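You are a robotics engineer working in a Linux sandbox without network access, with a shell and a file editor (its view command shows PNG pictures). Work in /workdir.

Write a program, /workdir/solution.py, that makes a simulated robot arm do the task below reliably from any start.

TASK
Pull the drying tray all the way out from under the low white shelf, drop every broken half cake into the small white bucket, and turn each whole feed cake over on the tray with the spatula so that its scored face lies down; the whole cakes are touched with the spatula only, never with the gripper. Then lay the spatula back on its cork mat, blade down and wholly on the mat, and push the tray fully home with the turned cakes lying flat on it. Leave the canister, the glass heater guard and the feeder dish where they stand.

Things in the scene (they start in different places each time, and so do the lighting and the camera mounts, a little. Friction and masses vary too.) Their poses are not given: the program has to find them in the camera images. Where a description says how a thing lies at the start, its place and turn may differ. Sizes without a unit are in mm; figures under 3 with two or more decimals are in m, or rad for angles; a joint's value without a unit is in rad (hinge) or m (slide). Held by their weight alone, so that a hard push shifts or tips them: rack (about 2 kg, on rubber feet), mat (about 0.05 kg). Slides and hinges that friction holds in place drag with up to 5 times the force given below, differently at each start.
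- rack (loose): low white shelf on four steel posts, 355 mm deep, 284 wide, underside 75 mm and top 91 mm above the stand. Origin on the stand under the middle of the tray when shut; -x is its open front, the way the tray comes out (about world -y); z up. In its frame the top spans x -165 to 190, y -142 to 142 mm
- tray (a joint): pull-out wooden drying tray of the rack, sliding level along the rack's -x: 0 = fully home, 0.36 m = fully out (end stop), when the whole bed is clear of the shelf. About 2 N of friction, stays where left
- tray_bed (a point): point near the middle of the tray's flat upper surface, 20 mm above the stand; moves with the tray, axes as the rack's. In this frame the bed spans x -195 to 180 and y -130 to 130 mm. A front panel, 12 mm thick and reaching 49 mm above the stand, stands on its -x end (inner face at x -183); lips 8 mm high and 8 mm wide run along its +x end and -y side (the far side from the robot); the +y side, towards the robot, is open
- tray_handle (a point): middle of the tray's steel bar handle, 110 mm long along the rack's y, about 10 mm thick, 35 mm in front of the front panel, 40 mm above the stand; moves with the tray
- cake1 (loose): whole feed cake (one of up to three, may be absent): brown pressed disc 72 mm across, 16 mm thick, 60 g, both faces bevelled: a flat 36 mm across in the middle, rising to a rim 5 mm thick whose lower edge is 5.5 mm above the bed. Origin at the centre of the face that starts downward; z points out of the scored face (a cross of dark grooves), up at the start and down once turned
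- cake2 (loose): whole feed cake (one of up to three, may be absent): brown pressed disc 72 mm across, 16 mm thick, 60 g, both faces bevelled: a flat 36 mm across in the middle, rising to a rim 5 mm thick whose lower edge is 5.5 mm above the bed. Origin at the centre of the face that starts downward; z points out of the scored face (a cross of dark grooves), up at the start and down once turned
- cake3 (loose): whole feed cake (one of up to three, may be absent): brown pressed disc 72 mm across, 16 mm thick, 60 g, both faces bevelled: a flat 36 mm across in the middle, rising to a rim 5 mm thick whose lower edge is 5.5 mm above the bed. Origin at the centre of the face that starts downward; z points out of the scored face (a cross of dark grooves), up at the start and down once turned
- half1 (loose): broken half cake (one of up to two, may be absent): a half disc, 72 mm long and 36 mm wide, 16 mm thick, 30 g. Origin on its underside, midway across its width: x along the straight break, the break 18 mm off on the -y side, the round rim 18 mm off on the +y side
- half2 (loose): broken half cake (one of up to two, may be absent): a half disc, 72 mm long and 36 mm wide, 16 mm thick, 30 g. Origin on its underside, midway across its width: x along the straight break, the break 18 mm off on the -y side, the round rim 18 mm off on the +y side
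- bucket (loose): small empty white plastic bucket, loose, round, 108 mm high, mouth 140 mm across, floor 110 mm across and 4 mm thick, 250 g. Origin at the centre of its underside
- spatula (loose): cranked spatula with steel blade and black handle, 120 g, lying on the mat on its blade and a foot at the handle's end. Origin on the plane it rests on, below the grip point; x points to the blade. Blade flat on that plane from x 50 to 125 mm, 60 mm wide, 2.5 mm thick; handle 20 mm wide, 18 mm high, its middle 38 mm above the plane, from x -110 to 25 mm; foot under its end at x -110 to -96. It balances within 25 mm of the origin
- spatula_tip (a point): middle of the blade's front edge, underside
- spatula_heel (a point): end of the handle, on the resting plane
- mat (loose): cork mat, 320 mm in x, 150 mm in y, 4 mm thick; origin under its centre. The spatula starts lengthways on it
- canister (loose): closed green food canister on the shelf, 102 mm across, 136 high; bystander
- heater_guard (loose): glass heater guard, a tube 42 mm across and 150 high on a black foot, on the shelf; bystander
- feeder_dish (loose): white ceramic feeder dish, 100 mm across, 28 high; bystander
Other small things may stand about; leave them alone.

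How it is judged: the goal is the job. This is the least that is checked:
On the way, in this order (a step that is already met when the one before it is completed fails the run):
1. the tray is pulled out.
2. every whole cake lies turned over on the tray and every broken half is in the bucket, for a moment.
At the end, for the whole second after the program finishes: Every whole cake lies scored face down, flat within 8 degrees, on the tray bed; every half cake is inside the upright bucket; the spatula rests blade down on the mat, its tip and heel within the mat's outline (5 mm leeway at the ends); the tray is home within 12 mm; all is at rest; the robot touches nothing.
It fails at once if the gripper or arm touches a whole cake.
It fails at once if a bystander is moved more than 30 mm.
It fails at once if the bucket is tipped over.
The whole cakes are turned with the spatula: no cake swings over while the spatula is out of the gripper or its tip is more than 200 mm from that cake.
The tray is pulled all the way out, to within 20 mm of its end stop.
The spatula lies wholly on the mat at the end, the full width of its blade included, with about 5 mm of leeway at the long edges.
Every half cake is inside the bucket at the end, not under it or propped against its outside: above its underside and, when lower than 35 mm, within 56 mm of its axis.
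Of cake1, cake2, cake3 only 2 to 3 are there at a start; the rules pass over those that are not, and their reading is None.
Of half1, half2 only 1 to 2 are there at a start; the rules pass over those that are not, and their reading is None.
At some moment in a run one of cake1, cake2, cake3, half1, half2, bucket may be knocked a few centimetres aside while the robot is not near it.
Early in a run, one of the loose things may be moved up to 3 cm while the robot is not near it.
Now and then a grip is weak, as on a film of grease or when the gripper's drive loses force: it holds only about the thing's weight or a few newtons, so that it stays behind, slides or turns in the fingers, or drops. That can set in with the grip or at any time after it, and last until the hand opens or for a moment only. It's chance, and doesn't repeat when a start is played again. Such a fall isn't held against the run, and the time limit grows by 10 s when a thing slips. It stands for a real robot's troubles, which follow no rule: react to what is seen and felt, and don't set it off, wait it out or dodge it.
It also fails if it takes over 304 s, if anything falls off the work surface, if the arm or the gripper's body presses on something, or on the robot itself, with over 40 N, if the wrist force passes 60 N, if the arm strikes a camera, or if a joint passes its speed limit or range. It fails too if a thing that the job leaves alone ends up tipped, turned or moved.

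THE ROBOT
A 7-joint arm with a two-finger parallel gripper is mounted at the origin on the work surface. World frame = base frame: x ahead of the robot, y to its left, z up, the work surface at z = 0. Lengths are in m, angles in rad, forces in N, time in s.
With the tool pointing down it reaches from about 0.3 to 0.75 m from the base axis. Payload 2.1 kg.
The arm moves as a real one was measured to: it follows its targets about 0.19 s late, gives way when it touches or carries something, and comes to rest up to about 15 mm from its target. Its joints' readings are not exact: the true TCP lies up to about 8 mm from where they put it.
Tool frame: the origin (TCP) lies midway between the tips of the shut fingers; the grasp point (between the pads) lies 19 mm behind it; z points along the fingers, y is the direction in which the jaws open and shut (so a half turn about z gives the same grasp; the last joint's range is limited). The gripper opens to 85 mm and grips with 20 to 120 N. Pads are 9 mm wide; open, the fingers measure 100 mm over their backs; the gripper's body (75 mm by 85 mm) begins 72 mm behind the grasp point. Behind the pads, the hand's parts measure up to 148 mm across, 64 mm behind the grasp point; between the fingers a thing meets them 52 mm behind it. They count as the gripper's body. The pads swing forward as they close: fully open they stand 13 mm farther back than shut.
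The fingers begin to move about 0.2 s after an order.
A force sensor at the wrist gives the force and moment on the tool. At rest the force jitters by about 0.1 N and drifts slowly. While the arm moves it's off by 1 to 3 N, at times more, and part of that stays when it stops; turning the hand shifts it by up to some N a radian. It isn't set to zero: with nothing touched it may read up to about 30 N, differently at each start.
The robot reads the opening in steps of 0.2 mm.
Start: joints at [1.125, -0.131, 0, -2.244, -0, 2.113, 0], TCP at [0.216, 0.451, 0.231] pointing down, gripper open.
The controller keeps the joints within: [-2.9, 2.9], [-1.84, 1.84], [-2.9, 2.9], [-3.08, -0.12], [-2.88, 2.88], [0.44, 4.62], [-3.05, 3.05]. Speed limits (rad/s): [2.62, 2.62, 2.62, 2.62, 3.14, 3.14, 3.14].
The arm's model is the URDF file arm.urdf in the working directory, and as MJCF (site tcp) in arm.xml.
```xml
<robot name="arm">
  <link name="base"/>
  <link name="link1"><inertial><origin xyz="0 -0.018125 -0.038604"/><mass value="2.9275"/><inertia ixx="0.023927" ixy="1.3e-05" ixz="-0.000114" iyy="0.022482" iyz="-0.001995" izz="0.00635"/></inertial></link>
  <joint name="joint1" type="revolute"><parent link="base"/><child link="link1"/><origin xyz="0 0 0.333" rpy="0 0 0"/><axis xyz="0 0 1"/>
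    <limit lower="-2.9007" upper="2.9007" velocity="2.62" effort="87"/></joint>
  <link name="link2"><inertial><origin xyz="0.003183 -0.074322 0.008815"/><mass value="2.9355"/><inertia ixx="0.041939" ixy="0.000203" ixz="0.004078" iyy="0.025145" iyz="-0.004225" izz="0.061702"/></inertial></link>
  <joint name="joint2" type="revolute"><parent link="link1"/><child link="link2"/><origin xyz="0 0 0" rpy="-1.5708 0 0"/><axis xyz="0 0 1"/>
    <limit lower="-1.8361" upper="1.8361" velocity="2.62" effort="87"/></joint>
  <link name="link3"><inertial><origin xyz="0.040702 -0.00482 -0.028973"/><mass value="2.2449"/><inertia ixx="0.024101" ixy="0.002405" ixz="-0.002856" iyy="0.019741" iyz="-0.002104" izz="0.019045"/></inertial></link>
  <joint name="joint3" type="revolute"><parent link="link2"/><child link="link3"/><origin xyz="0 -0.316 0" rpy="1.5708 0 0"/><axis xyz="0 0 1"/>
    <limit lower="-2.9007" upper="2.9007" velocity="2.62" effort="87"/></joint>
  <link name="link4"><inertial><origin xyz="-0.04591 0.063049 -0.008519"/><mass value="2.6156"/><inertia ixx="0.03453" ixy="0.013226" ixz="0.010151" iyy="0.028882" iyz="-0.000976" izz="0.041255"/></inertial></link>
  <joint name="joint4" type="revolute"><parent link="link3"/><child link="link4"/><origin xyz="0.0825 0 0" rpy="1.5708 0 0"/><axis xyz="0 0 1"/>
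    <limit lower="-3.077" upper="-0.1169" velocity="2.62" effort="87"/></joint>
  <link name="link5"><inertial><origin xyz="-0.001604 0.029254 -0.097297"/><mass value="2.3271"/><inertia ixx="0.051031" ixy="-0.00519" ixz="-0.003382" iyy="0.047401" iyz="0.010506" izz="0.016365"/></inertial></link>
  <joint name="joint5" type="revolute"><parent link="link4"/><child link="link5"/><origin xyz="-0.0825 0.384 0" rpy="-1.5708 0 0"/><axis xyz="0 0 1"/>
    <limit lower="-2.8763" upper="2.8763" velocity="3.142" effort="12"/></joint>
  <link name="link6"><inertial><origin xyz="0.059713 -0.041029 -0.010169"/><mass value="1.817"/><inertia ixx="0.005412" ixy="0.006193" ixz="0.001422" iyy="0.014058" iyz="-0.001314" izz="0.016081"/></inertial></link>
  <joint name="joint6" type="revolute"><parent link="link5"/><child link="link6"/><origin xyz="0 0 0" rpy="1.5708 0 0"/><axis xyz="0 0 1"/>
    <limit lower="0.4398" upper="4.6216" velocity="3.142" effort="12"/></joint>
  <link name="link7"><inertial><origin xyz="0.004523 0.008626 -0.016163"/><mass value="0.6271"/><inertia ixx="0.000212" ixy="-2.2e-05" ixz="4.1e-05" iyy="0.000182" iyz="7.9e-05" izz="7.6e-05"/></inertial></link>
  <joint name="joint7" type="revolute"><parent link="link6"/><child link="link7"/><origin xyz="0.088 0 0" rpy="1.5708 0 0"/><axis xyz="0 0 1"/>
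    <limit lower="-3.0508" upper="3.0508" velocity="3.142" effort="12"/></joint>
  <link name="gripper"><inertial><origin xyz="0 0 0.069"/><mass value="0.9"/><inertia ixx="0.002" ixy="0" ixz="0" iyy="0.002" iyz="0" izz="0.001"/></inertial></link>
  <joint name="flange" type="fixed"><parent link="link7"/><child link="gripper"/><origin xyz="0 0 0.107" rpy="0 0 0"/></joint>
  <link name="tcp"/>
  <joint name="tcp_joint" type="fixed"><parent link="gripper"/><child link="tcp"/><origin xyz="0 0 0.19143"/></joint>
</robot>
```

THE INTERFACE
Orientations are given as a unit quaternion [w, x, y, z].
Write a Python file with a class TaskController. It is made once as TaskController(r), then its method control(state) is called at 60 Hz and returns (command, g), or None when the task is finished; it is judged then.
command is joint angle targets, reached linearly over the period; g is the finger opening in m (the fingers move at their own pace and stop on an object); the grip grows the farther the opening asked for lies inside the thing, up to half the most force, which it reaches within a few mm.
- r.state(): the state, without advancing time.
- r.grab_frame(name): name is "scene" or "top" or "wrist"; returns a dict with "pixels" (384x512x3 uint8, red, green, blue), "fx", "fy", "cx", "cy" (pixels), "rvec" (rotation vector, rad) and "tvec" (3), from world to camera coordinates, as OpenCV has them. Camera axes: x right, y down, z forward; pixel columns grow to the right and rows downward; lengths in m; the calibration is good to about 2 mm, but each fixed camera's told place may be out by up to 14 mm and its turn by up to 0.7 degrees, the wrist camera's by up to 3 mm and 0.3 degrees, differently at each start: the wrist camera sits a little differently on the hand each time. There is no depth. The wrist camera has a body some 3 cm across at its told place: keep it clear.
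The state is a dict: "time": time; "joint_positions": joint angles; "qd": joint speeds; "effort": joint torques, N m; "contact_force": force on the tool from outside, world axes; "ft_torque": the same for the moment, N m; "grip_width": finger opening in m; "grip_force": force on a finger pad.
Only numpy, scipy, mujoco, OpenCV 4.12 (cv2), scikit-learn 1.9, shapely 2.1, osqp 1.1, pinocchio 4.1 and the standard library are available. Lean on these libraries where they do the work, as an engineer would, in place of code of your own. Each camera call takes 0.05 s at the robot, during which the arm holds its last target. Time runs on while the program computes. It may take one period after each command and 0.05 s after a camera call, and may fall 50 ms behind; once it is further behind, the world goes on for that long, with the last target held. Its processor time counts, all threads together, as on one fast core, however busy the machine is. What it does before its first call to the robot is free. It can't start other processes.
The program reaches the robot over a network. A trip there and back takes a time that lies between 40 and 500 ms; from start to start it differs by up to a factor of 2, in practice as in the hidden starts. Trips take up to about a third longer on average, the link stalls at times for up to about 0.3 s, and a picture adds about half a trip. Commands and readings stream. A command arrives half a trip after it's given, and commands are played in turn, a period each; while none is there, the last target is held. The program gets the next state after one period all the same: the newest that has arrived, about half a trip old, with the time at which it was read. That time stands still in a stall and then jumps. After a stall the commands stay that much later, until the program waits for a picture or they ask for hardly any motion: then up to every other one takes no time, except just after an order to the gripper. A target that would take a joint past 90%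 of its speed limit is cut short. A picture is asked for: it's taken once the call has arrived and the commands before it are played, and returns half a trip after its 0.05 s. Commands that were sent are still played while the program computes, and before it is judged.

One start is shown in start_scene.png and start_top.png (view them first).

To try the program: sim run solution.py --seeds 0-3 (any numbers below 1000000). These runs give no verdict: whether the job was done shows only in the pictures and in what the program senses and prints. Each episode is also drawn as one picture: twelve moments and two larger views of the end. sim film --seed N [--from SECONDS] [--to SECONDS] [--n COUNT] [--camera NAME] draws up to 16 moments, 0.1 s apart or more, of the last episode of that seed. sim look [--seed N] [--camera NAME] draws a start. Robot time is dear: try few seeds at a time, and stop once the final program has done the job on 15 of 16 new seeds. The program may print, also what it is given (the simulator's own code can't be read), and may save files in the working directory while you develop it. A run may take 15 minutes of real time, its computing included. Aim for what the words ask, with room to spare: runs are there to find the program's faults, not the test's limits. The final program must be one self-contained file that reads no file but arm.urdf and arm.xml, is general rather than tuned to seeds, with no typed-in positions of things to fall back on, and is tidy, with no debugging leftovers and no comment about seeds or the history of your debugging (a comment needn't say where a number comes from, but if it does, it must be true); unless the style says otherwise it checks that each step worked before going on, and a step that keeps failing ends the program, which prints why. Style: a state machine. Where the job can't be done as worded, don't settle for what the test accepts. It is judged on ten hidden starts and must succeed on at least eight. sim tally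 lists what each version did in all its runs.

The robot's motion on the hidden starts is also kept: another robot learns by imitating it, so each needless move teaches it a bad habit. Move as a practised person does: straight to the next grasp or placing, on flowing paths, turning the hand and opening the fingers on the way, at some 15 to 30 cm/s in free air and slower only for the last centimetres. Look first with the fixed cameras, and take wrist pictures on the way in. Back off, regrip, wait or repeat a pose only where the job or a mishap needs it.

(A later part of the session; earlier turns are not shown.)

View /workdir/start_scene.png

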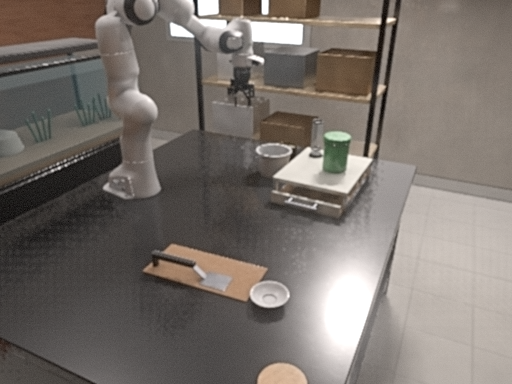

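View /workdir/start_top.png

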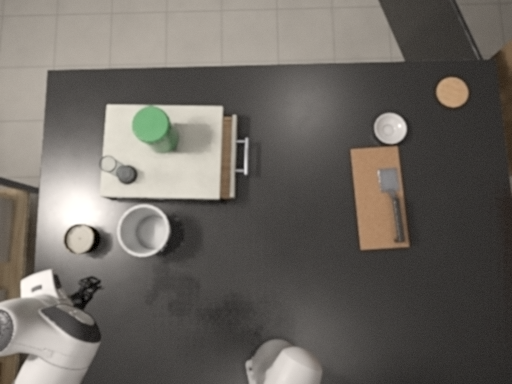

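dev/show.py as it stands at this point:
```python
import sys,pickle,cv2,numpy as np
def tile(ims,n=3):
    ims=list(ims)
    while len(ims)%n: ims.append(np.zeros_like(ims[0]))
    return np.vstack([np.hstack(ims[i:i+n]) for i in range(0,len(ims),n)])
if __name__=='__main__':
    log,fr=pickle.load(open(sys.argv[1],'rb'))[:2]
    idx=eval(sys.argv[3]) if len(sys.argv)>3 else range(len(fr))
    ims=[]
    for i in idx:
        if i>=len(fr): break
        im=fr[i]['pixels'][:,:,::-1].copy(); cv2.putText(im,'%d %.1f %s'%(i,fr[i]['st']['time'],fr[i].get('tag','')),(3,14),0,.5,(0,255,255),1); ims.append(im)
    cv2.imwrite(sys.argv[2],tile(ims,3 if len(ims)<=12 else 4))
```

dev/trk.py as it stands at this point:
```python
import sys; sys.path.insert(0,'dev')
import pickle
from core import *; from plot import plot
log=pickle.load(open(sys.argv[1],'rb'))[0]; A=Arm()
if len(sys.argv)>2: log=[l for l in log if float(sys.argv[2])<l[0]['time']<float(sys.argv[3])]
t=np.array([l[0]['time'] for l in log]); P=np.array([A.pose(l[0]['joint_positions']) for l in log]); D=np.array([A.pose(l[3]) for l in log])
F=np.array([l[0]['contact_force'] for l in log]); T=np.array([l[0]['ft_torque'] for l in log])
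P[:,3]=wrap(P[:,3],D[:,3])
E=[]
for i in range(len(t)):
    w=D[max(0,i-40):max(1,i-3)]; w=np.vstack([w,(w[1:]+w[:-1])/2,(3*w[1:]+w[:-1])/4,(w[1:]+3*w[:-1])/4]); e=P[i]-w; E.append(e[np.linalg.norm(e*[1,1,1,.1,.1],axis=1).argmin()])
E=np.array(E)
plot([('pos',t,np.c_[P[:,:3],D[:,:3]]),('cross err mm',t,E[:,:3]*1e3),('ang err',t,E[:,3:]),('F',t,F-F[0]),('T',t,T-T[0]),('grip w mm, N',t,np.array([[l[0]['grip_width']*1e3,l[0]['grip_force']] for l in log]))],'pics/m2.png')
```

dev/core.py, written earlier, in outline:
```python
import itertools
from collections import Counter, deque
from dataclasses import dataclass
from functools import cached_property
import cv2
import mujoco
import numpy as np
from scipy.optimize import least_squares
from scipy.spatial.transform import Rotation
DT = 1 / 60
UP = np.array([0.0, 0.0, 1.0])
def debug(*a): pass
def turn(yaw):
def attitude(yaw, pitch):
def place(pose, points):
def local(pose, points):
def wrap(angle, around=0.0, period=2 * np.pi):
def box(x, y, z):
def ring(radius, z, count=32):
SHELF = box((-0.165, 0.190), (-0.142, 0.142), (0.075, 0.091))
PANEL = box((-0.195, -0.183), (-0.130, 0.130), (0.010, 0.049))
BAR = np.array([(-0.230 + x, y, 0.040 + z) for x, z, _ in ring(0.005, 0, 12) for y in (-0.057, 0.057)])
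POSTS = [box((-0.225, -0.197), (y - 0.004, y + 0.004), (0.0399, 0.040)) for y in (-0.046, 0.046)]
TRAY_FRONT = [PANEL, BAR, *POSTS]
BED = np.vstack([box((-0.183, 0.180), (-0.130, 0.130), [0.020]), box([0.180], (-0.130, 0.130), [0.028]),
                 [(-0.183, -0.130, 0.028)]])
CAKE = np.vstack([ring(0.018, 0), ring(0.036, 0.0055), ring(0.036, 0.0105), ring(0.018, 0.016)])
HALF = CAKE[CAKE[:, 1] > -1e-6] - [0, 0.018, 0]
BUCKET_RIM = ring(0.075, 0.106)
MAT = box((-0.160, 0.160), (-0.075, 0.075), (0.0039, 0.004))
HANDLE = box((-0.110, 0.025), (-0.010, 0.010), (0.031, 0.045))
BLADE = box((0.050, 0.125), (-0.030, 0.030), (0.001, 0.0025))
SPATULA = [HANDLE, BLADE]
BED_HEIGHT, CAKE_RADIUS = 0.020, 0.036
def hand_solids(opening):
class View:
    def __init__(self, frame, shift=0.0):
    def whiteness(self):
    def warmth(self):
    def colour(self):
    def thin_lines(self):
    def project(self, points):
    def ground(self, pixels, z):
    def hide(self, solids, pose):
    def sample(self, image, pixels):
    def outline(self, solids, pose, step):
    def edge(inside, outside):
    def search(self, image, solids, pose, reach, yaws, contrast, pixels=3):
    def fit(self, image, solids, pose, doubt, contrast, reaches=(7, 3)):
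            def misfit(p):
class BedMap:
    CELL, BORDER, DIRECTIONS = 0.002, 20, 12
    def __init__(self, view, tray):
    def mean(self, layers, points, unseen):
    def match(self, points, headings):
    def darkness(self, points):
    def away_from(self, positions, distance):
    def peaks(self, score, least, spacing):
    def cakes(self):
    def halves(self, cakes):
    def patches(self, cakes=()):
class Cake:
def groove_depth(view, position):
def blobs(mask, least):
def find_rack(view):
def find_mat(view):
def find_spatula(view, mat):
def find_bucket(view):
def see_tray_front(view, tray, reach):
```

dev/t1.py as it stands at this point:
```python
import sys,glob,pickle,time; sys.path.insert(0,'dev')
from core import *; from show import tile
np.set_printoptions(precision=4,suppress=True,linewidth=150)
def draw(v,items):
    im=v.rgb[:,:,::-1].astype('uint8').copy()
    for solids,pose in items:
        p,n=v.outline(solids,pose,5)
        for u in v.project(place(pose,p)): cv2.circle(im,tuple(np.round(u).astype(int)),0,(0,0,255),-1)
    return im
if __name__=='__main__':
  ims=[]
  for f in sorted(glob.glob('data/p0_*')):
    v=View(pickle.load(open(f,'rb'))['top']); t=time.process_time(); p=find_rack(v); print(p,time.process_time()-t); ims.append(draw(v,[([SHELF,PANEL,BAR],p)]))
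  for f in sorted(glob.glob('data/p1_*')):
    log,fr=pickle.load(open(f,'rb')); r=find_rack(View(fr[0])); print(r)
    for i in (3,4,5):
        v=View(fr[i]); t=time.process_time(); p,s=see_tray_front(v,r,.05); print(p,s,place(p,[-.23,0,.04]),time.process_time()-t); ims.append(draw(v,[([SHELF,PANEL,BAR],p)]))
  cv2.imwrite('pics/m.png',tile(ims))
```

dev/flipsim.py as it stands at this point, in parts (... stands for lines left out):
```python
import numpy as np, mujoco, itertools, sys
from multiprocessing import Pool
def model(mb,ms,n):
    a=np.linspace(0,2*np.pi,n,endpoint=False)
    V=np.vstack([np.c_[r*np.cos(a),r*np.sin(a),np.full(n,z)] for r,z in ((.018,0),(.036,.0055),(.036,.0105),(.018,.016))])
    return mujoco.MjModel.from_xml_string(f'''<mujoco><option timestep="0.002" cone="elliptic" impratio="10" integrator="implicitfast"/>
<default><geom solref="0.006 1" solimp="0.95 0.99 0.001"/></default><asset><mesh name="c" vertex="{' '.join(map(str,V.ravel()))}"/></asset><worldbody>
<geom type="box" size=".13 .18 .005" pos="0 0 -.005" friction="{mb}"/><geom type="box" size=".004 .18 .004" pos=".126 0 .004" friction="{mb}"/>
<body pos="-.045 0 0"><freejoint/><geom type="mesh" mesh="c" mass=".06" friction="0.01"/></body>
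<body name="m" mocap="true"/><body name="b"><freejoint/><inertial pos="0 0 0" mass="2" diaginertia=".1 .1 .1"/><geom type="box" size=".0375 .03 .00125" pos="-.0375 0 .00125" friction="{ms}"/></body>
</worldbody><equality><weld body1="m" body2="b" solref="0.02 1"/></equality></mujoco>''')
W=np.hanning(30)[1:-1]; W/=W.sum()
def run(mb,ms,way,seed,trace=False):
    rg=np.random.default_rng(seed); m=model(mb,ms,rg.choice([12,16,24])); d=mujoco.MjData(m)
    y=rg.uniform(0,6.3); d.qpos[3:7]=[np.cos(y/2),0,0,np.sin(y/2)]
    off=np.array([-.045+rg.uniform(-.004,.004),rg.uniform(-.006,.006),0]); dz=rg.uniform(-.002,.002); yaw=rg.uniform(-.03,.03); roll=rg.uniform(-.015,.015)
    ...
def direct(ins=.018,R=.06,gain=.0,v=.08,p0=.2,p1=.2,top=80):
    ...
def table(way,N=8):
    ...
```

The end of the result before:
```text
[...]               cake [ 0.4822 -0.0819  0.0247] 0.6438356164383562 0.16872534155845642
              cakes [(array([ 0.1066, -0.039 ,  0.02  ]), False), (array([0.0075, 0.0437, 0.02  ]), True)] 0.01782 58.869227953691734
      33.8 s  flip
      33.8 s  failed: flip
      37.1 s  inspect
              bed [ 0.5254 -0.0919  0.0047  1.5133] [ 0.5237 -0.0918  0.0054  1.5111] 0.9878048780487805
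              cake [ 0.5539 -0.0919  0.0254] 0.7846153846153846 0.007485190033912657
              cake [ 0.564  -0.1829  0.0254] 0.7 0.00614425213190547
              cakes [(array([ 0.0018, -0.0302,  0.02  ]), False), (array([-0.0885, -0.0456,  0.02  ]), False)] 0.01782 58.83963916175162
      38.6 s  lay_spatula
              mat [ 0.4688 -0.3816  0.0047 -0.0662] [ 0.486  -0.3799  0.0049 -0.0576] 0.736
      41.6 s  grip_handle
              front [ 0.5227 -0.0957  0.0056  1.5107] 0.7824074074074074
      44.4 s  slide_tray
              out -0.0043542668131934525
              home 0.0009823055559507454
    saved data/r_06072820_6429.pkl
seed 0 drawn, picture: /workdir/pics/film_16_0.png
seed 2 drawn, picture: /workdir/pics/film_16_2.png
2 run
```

```bash
cd /workdir; python dev/show.py data/r_*3768.pkl pics/m.png; python dev/trk.py data/r_*3768.pkl 30 48; sim film --seed 0 --from 34.4 --to 37.6 --n 16
```

View /workdir/pics/m.png

View /workdir/pics/m2.png

View /workdir/pics/film_16_0.png

```text
picture: /workdir/pics/part_0_0.png
```

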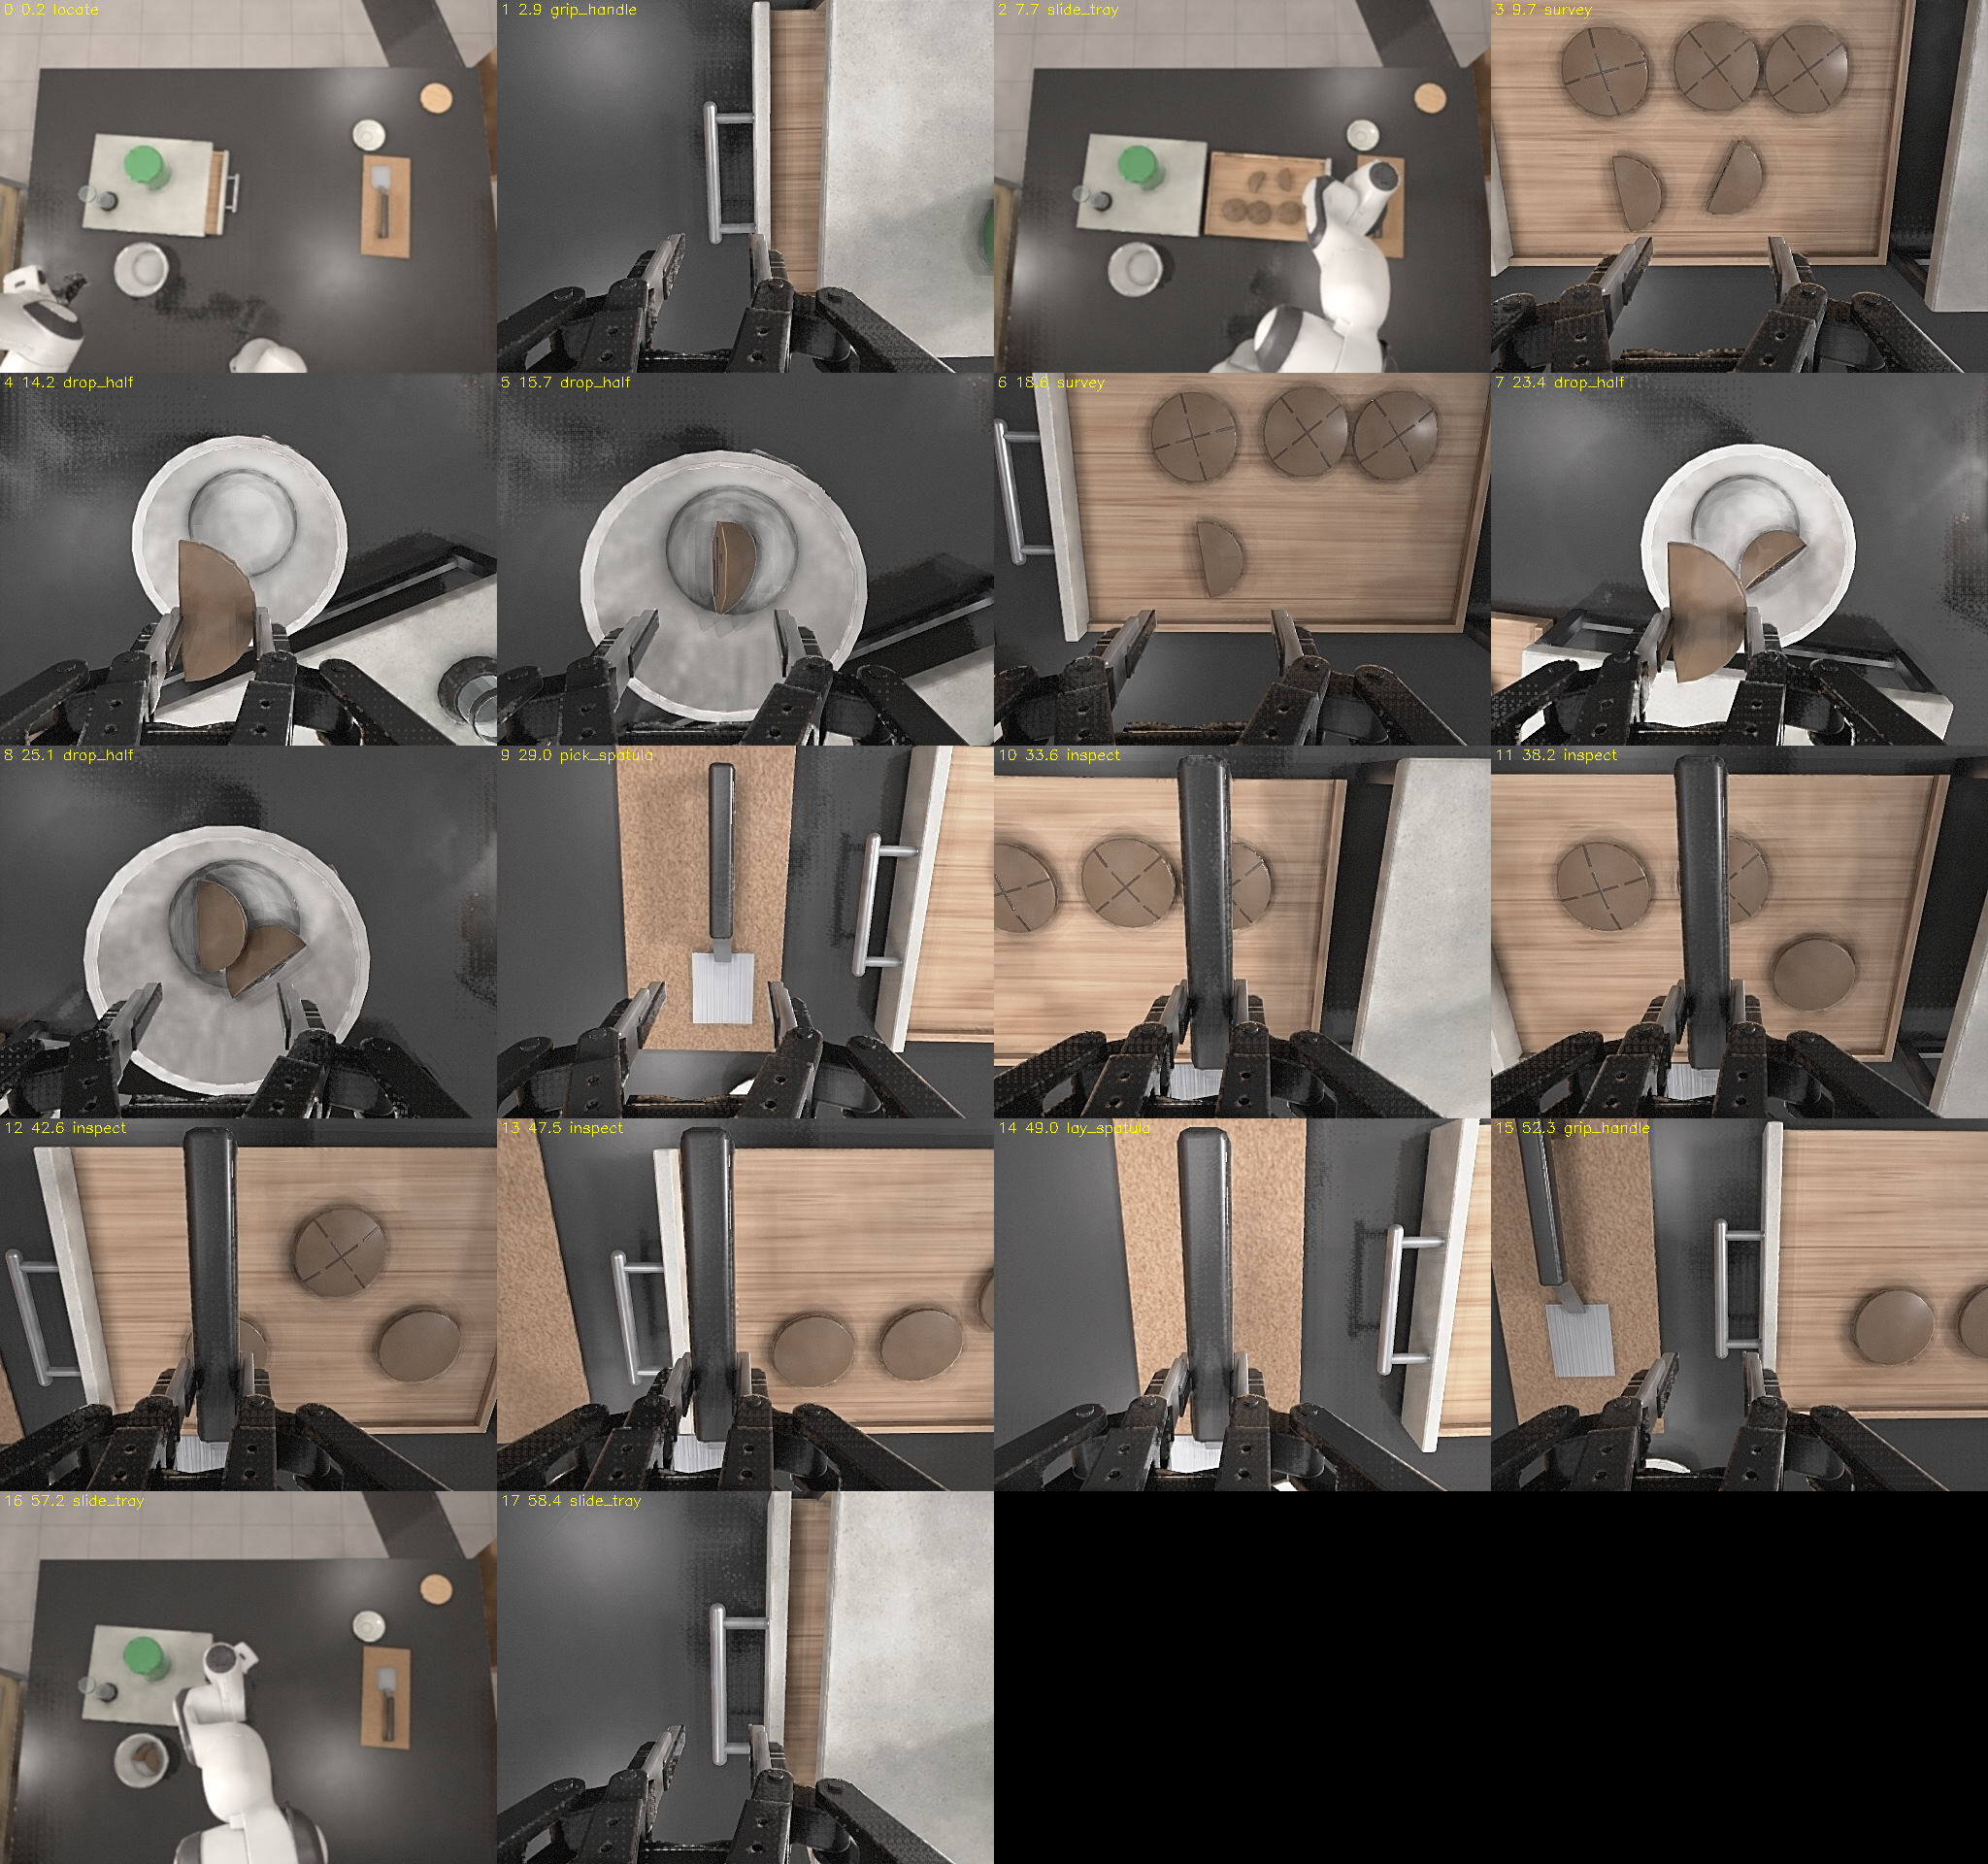

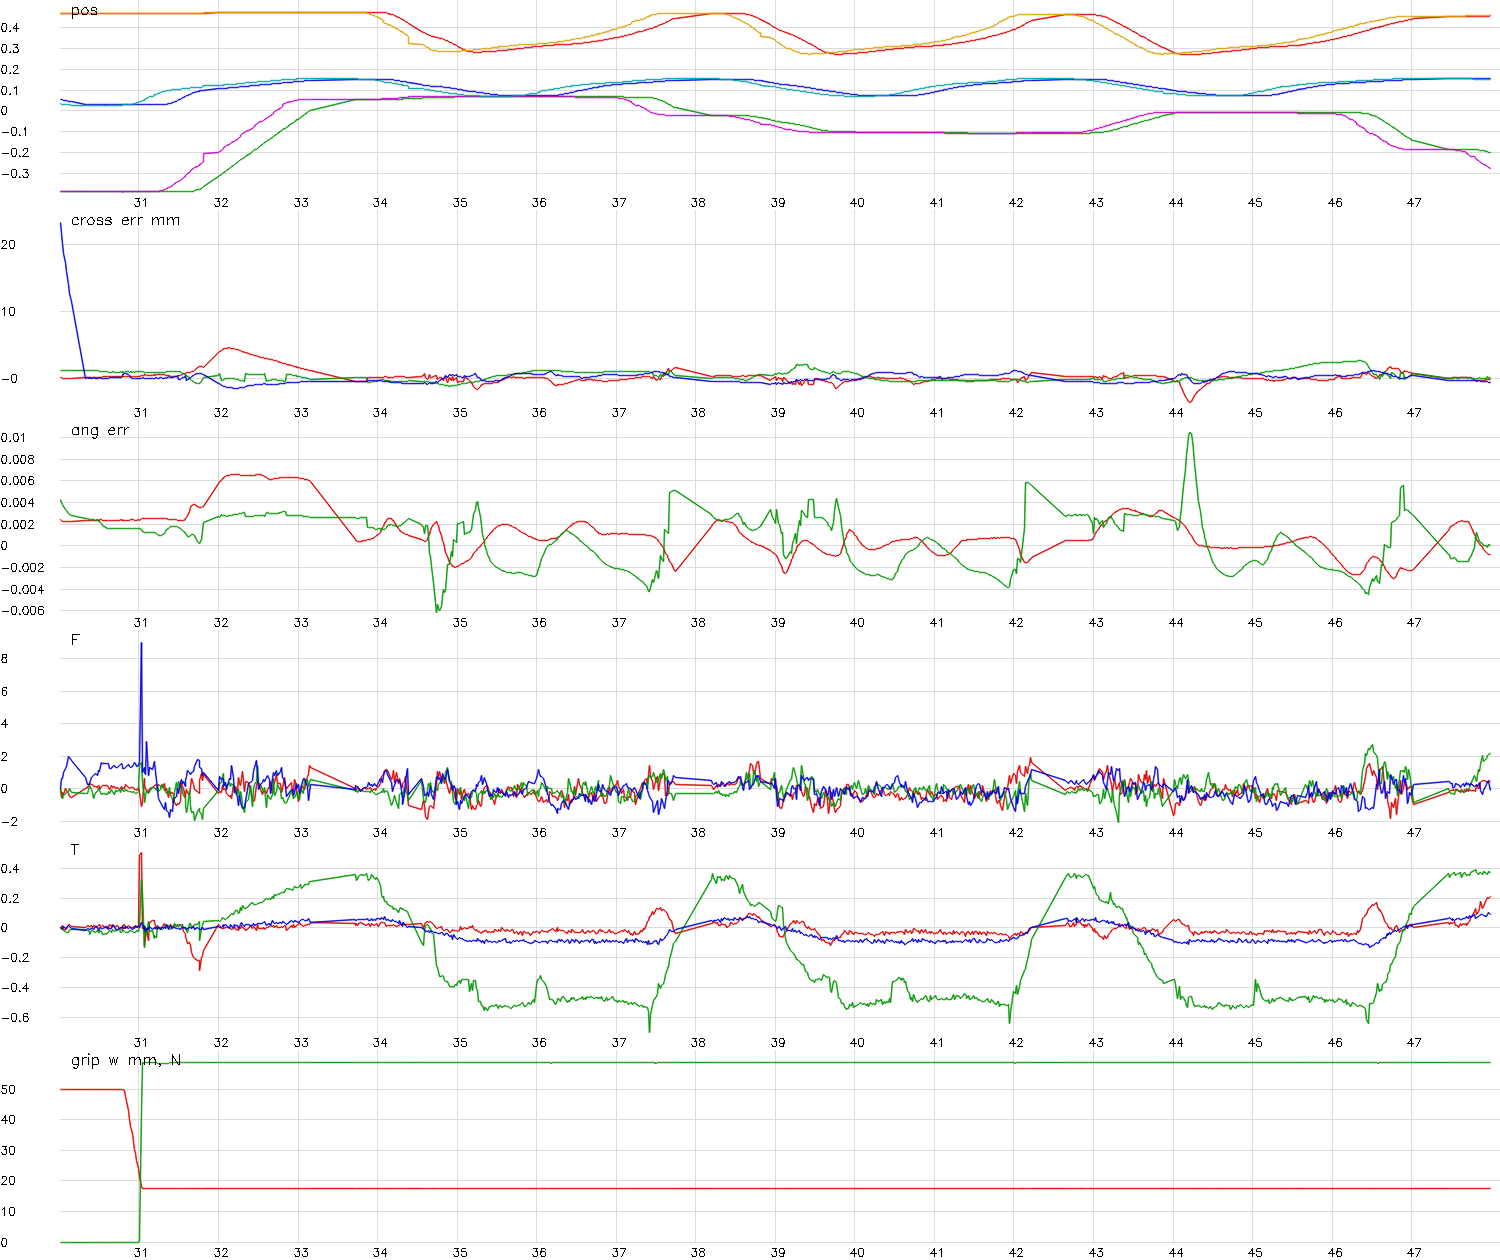

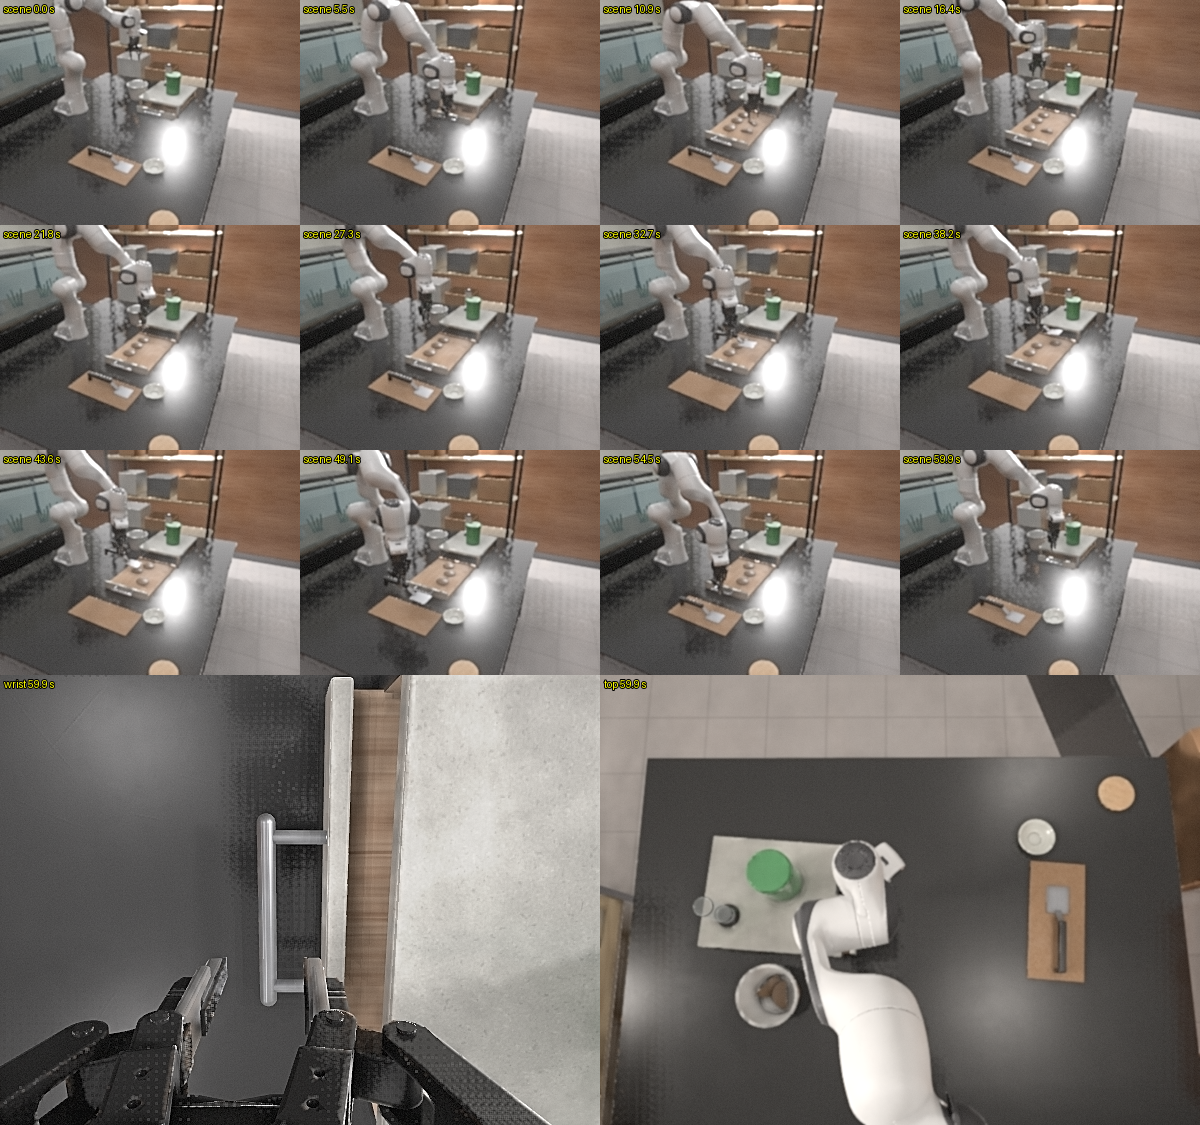

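```bash
cd /workdir; cat > dev/t5.py <<'E'
import sys,glob,pickle,time; sys.path.insert(0,'dev')
import core
from core import *; from show import tile; from t1 import draw
A=Arm(); ims=[]
for f in sorted(glob.glob('data/r_*')):
    log,fr=pickle.load(open(f,'rb'))
    v0=View(fr[0]); r0=find_rack(v0)
    for x in fr:
        v=View(x); h=A.pose(x['st']['joint_positions'])
        if x['tag'] in('inspect','lay_spatula'):
            v.hide(hand_solids(x['st']['grip_width']),h)
            p0=np.r_[place(h,[.008,0,-.021]),h[3:]]
            p,s=v.fit(v.colour,[HANDLE],p0,[.003,.003,.003,.02,.1],.15,(9,3,2))
            print(x['tag'],local(h,place(p,[-.008,0,.038])),p[3:]-h[3:],s, local(h,place(p,[.125,0,0])))
            ims.append(draw(v,[([HANDLE],p)]))
        if x['tag']=='slide_tray' and x['name']=='top':
            r=v.fit(v.whiteness,[SHELF],r0,[.02,.02,1e-4,.1],.15); 
            t=np.r_[place(r[0],[-.36,0,0]),r[0][3]]
            sc,t=v.search(v.warmth,[BED],t,(.04,0),[0],.2,2); t,s=v.fit(v.warmth,[BED],t,[.01,.003,1e-4,.005],.08,(3,2))
            print('top',r[0]-r0,r[1],local(r[0],t[:3]),sc,s)
cv2.imwrite('pics/m.png',tile(ims,4))
E
python dev/t5.py; cat > dev/drawsim.py <<'E'
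import sys; sys.path.insert(0,'dev')
import flipsim as F
from flipsim import *
m0=F.model
def soft(mb,ms,n):
    m=m0(mb,ms,n); m.eq_solref[0]=[-200,-30]; m.eq_solimp[0,:2]=.95; m.body_gravcomp[-1]=1; m.ngravcomp=1; return m
if __name__=='__main__':
    for k in ("[(.026,.04,.4),(.026,.004,.4,.05),(-.06,.004,.4,.07),(-.06,.04,.4,.1)]","[(.032,.04,.4),(.032,.002,.4,.05),(-.054,.002,.4,.07),(-.054,.04,.4,.1)]","[(.044,.04,.45),(.044,.002,.45,.05),(-.042,.002,.45,.07),(-.042,.04,.45,.1)]"):
        F.model=soft; print(k); w=eval(k)
        for mb in (.4,.7,1.):
            print(mb,[[int(1e3*(run(mb,ms,w,s)[1]+.045)) for s in range(4)] for ms in (.2,.4,.7,1.)])
E
python dev/drawsim.py
```

View /workdir/pics/m.png

```text
top [0.0004 0.0002 0.     0.0021] 0.7289719626168224 [-0.3511  0.0064  0.    ] 0.5072657 0.8163265306122449
inspect [-0.0026  0.0003  0.0088] [-0.0018 -0.0142] 0.8861788617886179 [ 0.1309  0.     -0.0273]
inspect [-0.003  -0.0008  0.0094] [-0.0005 -0.0426] 0.8943089430894309 [ 0.1315 -0.0009 -0.0229]
inspect [-0.0031 -0.0003  0.0095] [ 0.0012 -0.0371] 0.8925619834710744 [ 0.1312 -0.0001 -0.0235]
inspect [-0.004   0.0002  0.0106] [ 0.0008 -0.0387] 0.990909090909091 [ 0.1304  0.0003 -0.0222]
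lay_spatula [-0.0031 -0.0002  0.0104] [-0.0017 -0.0102] 0.990909090909091 [ 0.1303 -0.0004 -0.0262]
top [0.0017 0.0029 0.     0.0039] 0.822429906542056 [-0.3471  0.      0.    ] 0.06791059 0.0
top [-0.0002 -0.0015  0.     -0.0006] 1.0 [-0.3471  0.0068  0.    ] 0.41799095 0.7058823529411765
inspect [0.0003 0.0012 0.0112] [ 0.0142 -0.0375] 0.943089430894309 [ 0.1347  0.0032 -0.0218]
inspect [-0.0004 -0.0003  0.0118] [ 0.0129 -0.0636] 0.9083333333333333 [ 0.1347  0.0015 -0.0177]
inspect [-0.0005  0.0005  0.0117] [ 0.0122 -0.0417] 0.9344262295081968 [ 0.134   0.0022 -0.0207]
inspect [-0.0005  0.0003  0.0123] [ 0.01   -0.0208] 0.9024390243902439 [ 0.1332  0.0017 -0.0229]
lay_spatula [-0.0026  0.0011  0.0152] [ 0.0315 -0.1414] 0.9112903225806451 [ 0.1344  0.0054 -0.0037]
top [0.0008 0.0023 0.     0.0044] 0.7545454545454545 [-0.335 -0.     0.   ] 0.006342791 0.0
[(.026,.04,.4),(.026,.004,.4,.05),(-.06,.004,.4,.07),(-.06,.04,.4,.1)]
Traceback (most recent call last):
  File "/workdir/dev/drawsim.py", line 11, in <module>
    print(mb,[[int(1e3*(run(mb,ms,w,s)[1]+.045)) for s in range(4)] for ms in (.2,.4,.7,1.)])
                        ~~~^^^^^^^^^^^
  File "/workdir/dev/flipsim.py", line 14, in run
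    rg=np.random.default_rng(seed); m=model(mb,ms,rg.choice([12,16,24])); d=mujoco.MjData(m)
                                      ~~~~~^^^^^^^^^^^^^^^^^^^^^^^^^^^^^
  File "/workdir/dev/drawsim.py", line 6, in soft
    m=m0(mb,ms,n); m.eq_solref[0]=[-200,-30]; m.eq_solimp[0,:2]=.95; m.body_gravcomp[-1]=1; m.ngravcomp=1; return m
                                                                                            ^^^^^^^^^^^
AttributeError: property '' of 'MjModel' object has no setter
```

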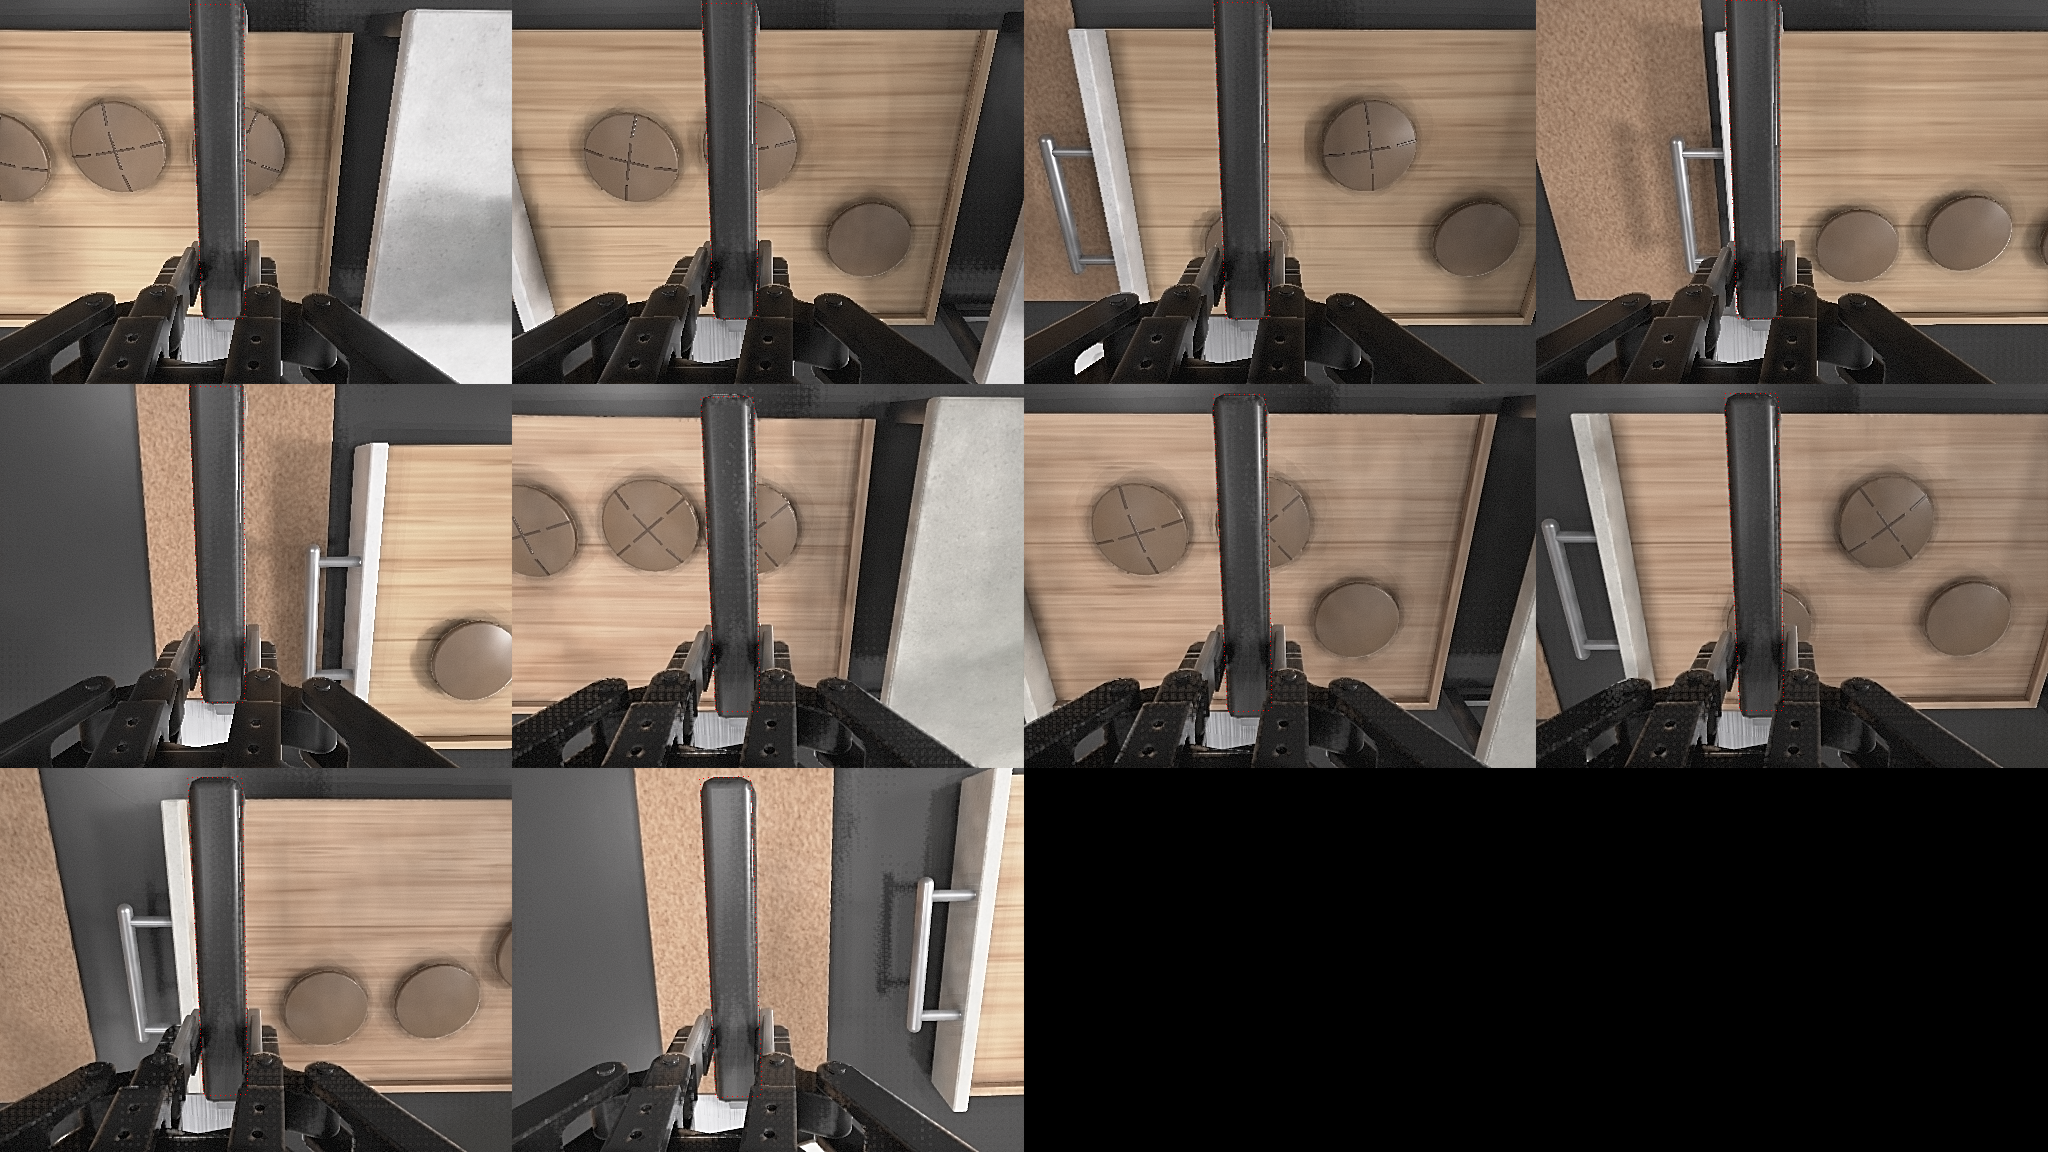

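```bash
cd /workdir; cat > dev/t5.py <<'E'
import sys,glob,pickle,time; sys.path.insert(0,'dev')
import core
from core import *; from show import tile; from t1 import draw
A=Arm(); ims=[]
for f in sorted(glob.glob('data/r_*')):
    log,fr=pickle.load(open(f,'rb'))
    for x in fr:
        v=View(x); h=A.pose(x['st']['joint_positions'])
        if x['tag'] in('inspect','lay_spatula'):
            v.hide(hand_solids(x['st']['grip_width']),h)
            out=[]
            for w in (.0095,.0097):
                H=box((-.102,.033),(-w,w),(-.006,.006))
                p0=np.r_[place(h,[0,0,.017]),h[3:]]
                p,s=v.fit(v.colour,[H],p0,[.003,.003,1e-4,.02,.1],.15,(9,3,2)); out+=[local(h,p[:3]),p[3:]-h[3:],round(s,2)]
            print(x['tag'],*out)
        if x['tag'] in ('inspect','survey'):
            v.hide(hand_solids(x['st']['grip_width']),h)
            t,s=v.fit(v.warmth,[BED],x['mem']['tray'],[.003,.003,.0005,.005],.08)
            r=np.r_[place(t,[.355,0,0]),t[3]]; r,s=v.fit(v.whiteness,[SHELF],r,[.01,.01,1e-4,1e-3],.15,(14,4,2)); print('      opening',local(t,r[:3]),s)
            if s>.1: ims.append(draw(v,[([BED],t),([SHELF],r)]))
cv2.imwrite('pics/m.png',tile(ims))
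E
python dev/t5.py; sed -i 's/; m.body_gravcomp\[-1\]=1; m.ngravcomp=1//' dev/drawsim.py; sed -i 's/<body name="b">/<body name="b" gravcomp="1">/' dev/flipsim.py; sed -i 's/\[-200,-30\]/[-250,-30]/' dev/drawsim.py; python dev/drawsim.py
```

View /workdir/pics/m.png

```text
      opening [ 0.3594  0.0032 -0.    ] 0.971830985915493
inspect [-0.0002  0.001   0.017 ] [-0.003   0.0013] 0.85 [-0.0001  0.001   0.017 ] [ 0.0006 -0.0433] 0.84
      opening [ 0.3617 -0.001   0.    ] 1.0
inspect [-0.002  -0.0001  0.0173] [-0.0022 -0.0234] 0.88 [ 0.0002 -0.0002  0.0169] [ 0.0016 -0.0627] 0.88
      opening [0.36 0.   0.  ] 0.9736842105263158
inspect [-0.0016  0.0004  0.0172] [-0.0007 -0.014 ] 0.95 [-0.0002  0.0004  0.017 ] [ 0.0031 -0.0555] 0.87
      opening [0.355 0.    0.   ] 0.0
inspect [-0.0021  0.0008  0.0173] [-0.003   0.0018] 0.95 [-0.0014  0.0007  0.0172] [ 0.0004 -0.0402] 0.86
      opening [0.355 0.    0.   ] 0.0
lay_spatula [0.0006 0.0004 0.017 ] [-0.0041  0.0231] 0.85 [-0.0027  0.0004  0.017 ] [-0.0011 -0.0141] 0.96
      opening [ 0.3583  0.0044 -0.    ] 0.9767441860465116
      opening [0.355 0.    0.   ] 0.0
inspect [0.001  0.0016 0.0169] [0.0065 0.018 ] 0.94 [0.0023 0.0017 0.0167] [ 0.0127 -0.0261] 0.94
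      opening [ 0.3512 -0.0009 -0.    ] 0.358695652173913
inspect [0.0009 0.0001 0.0169] [ 0.0058 -0.0008] 0.89 [0.0014 0.0002 0.0168] [ 0.0108 -0.0443] 0.92
      opening [0.3561 0.     0.    ] 0.22580645161290322
inspect [0.001  0.0009 0.0169] [0.0054 0.0145] 0.93 [0.002  0.001  0.0167] [ 0.011  -0.0274] 0.95
      opening [0.355 0.    0.   ] 0.0
inspect [0.    0.001 0.017] [ 0.0201 -0.0271] 0.85 [0.0002 0.001  0.017 ] [ 0.026  -0.0789] 0.82
      opening [ 0.355 -0.     0.   ] 0.0
lay_spatula [-0.0003  0.0009  0.017 ] [ 0.0166 -0.0408] 0.8 [0.0012 0.0011 0.017 ] [ 0.0222 -0.0756] 0.89
[(.026,.04,.4),(.026,.004,.4,.05),(-.06,.004,.4,.07),(-.06,.04,.4,.1)]
0.4 [[-61, 23, -85, -53], [-80, -215, -83, -197], [-83, -246, -83, -243], [-82, -237, -83, -203]]
0.7 [[-11, -25, -21, -61], [-9, -70, -81, -83], [-57, -73, -81, -83], [-80, -81, -82, -83]]
1.0 [[-77, -30, -20, -73], [-2, -6, -8, -71], [-5, -10, -15, -22], [-62, -77, -67, -73]]
[(.032,.04,.4),(.032,.002,.4,.05),(-.054,.002,.4,.07),(-.054,.04,.4,.1)]
0.4 [[-56, -29, -94, -42], [-84, -146, -83, -202], [-204, -187, -83, -208], [-204, -192, -83, -184]]
0.7 [[-69, -78, -33, -68], [-82, -102, -80, -81], [-82, -83, -82, -84], [-83, -83, -82, -84]]
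1.0 [[-70, -72, -26, -64], [-12, 2, -8, -1130], [-12, -68, -82, -82], [-71, -75, -82, -83]]
[(.044,.04,.45),(.044,.002,.45,.05),(-.042,.002,.45,.07),(-.042,.04,.45,.1)]
0.4 [[-81, -84, -78, -81], [-81, -82, -78, -81], [-81, -82, -78, -81], [-81, -82, -79, -81]]
0.7 [[-67, -65, -61, -52], [-79, -80, -76, -79], [-80, -81, -77, -80], [-80, -81, -77, -80]]
1.0 [[-57, -61, -53, -52], [-1, -54, -16, -38], [-79, -80, -76, -79], [-79, -81, -77, -79]]
```

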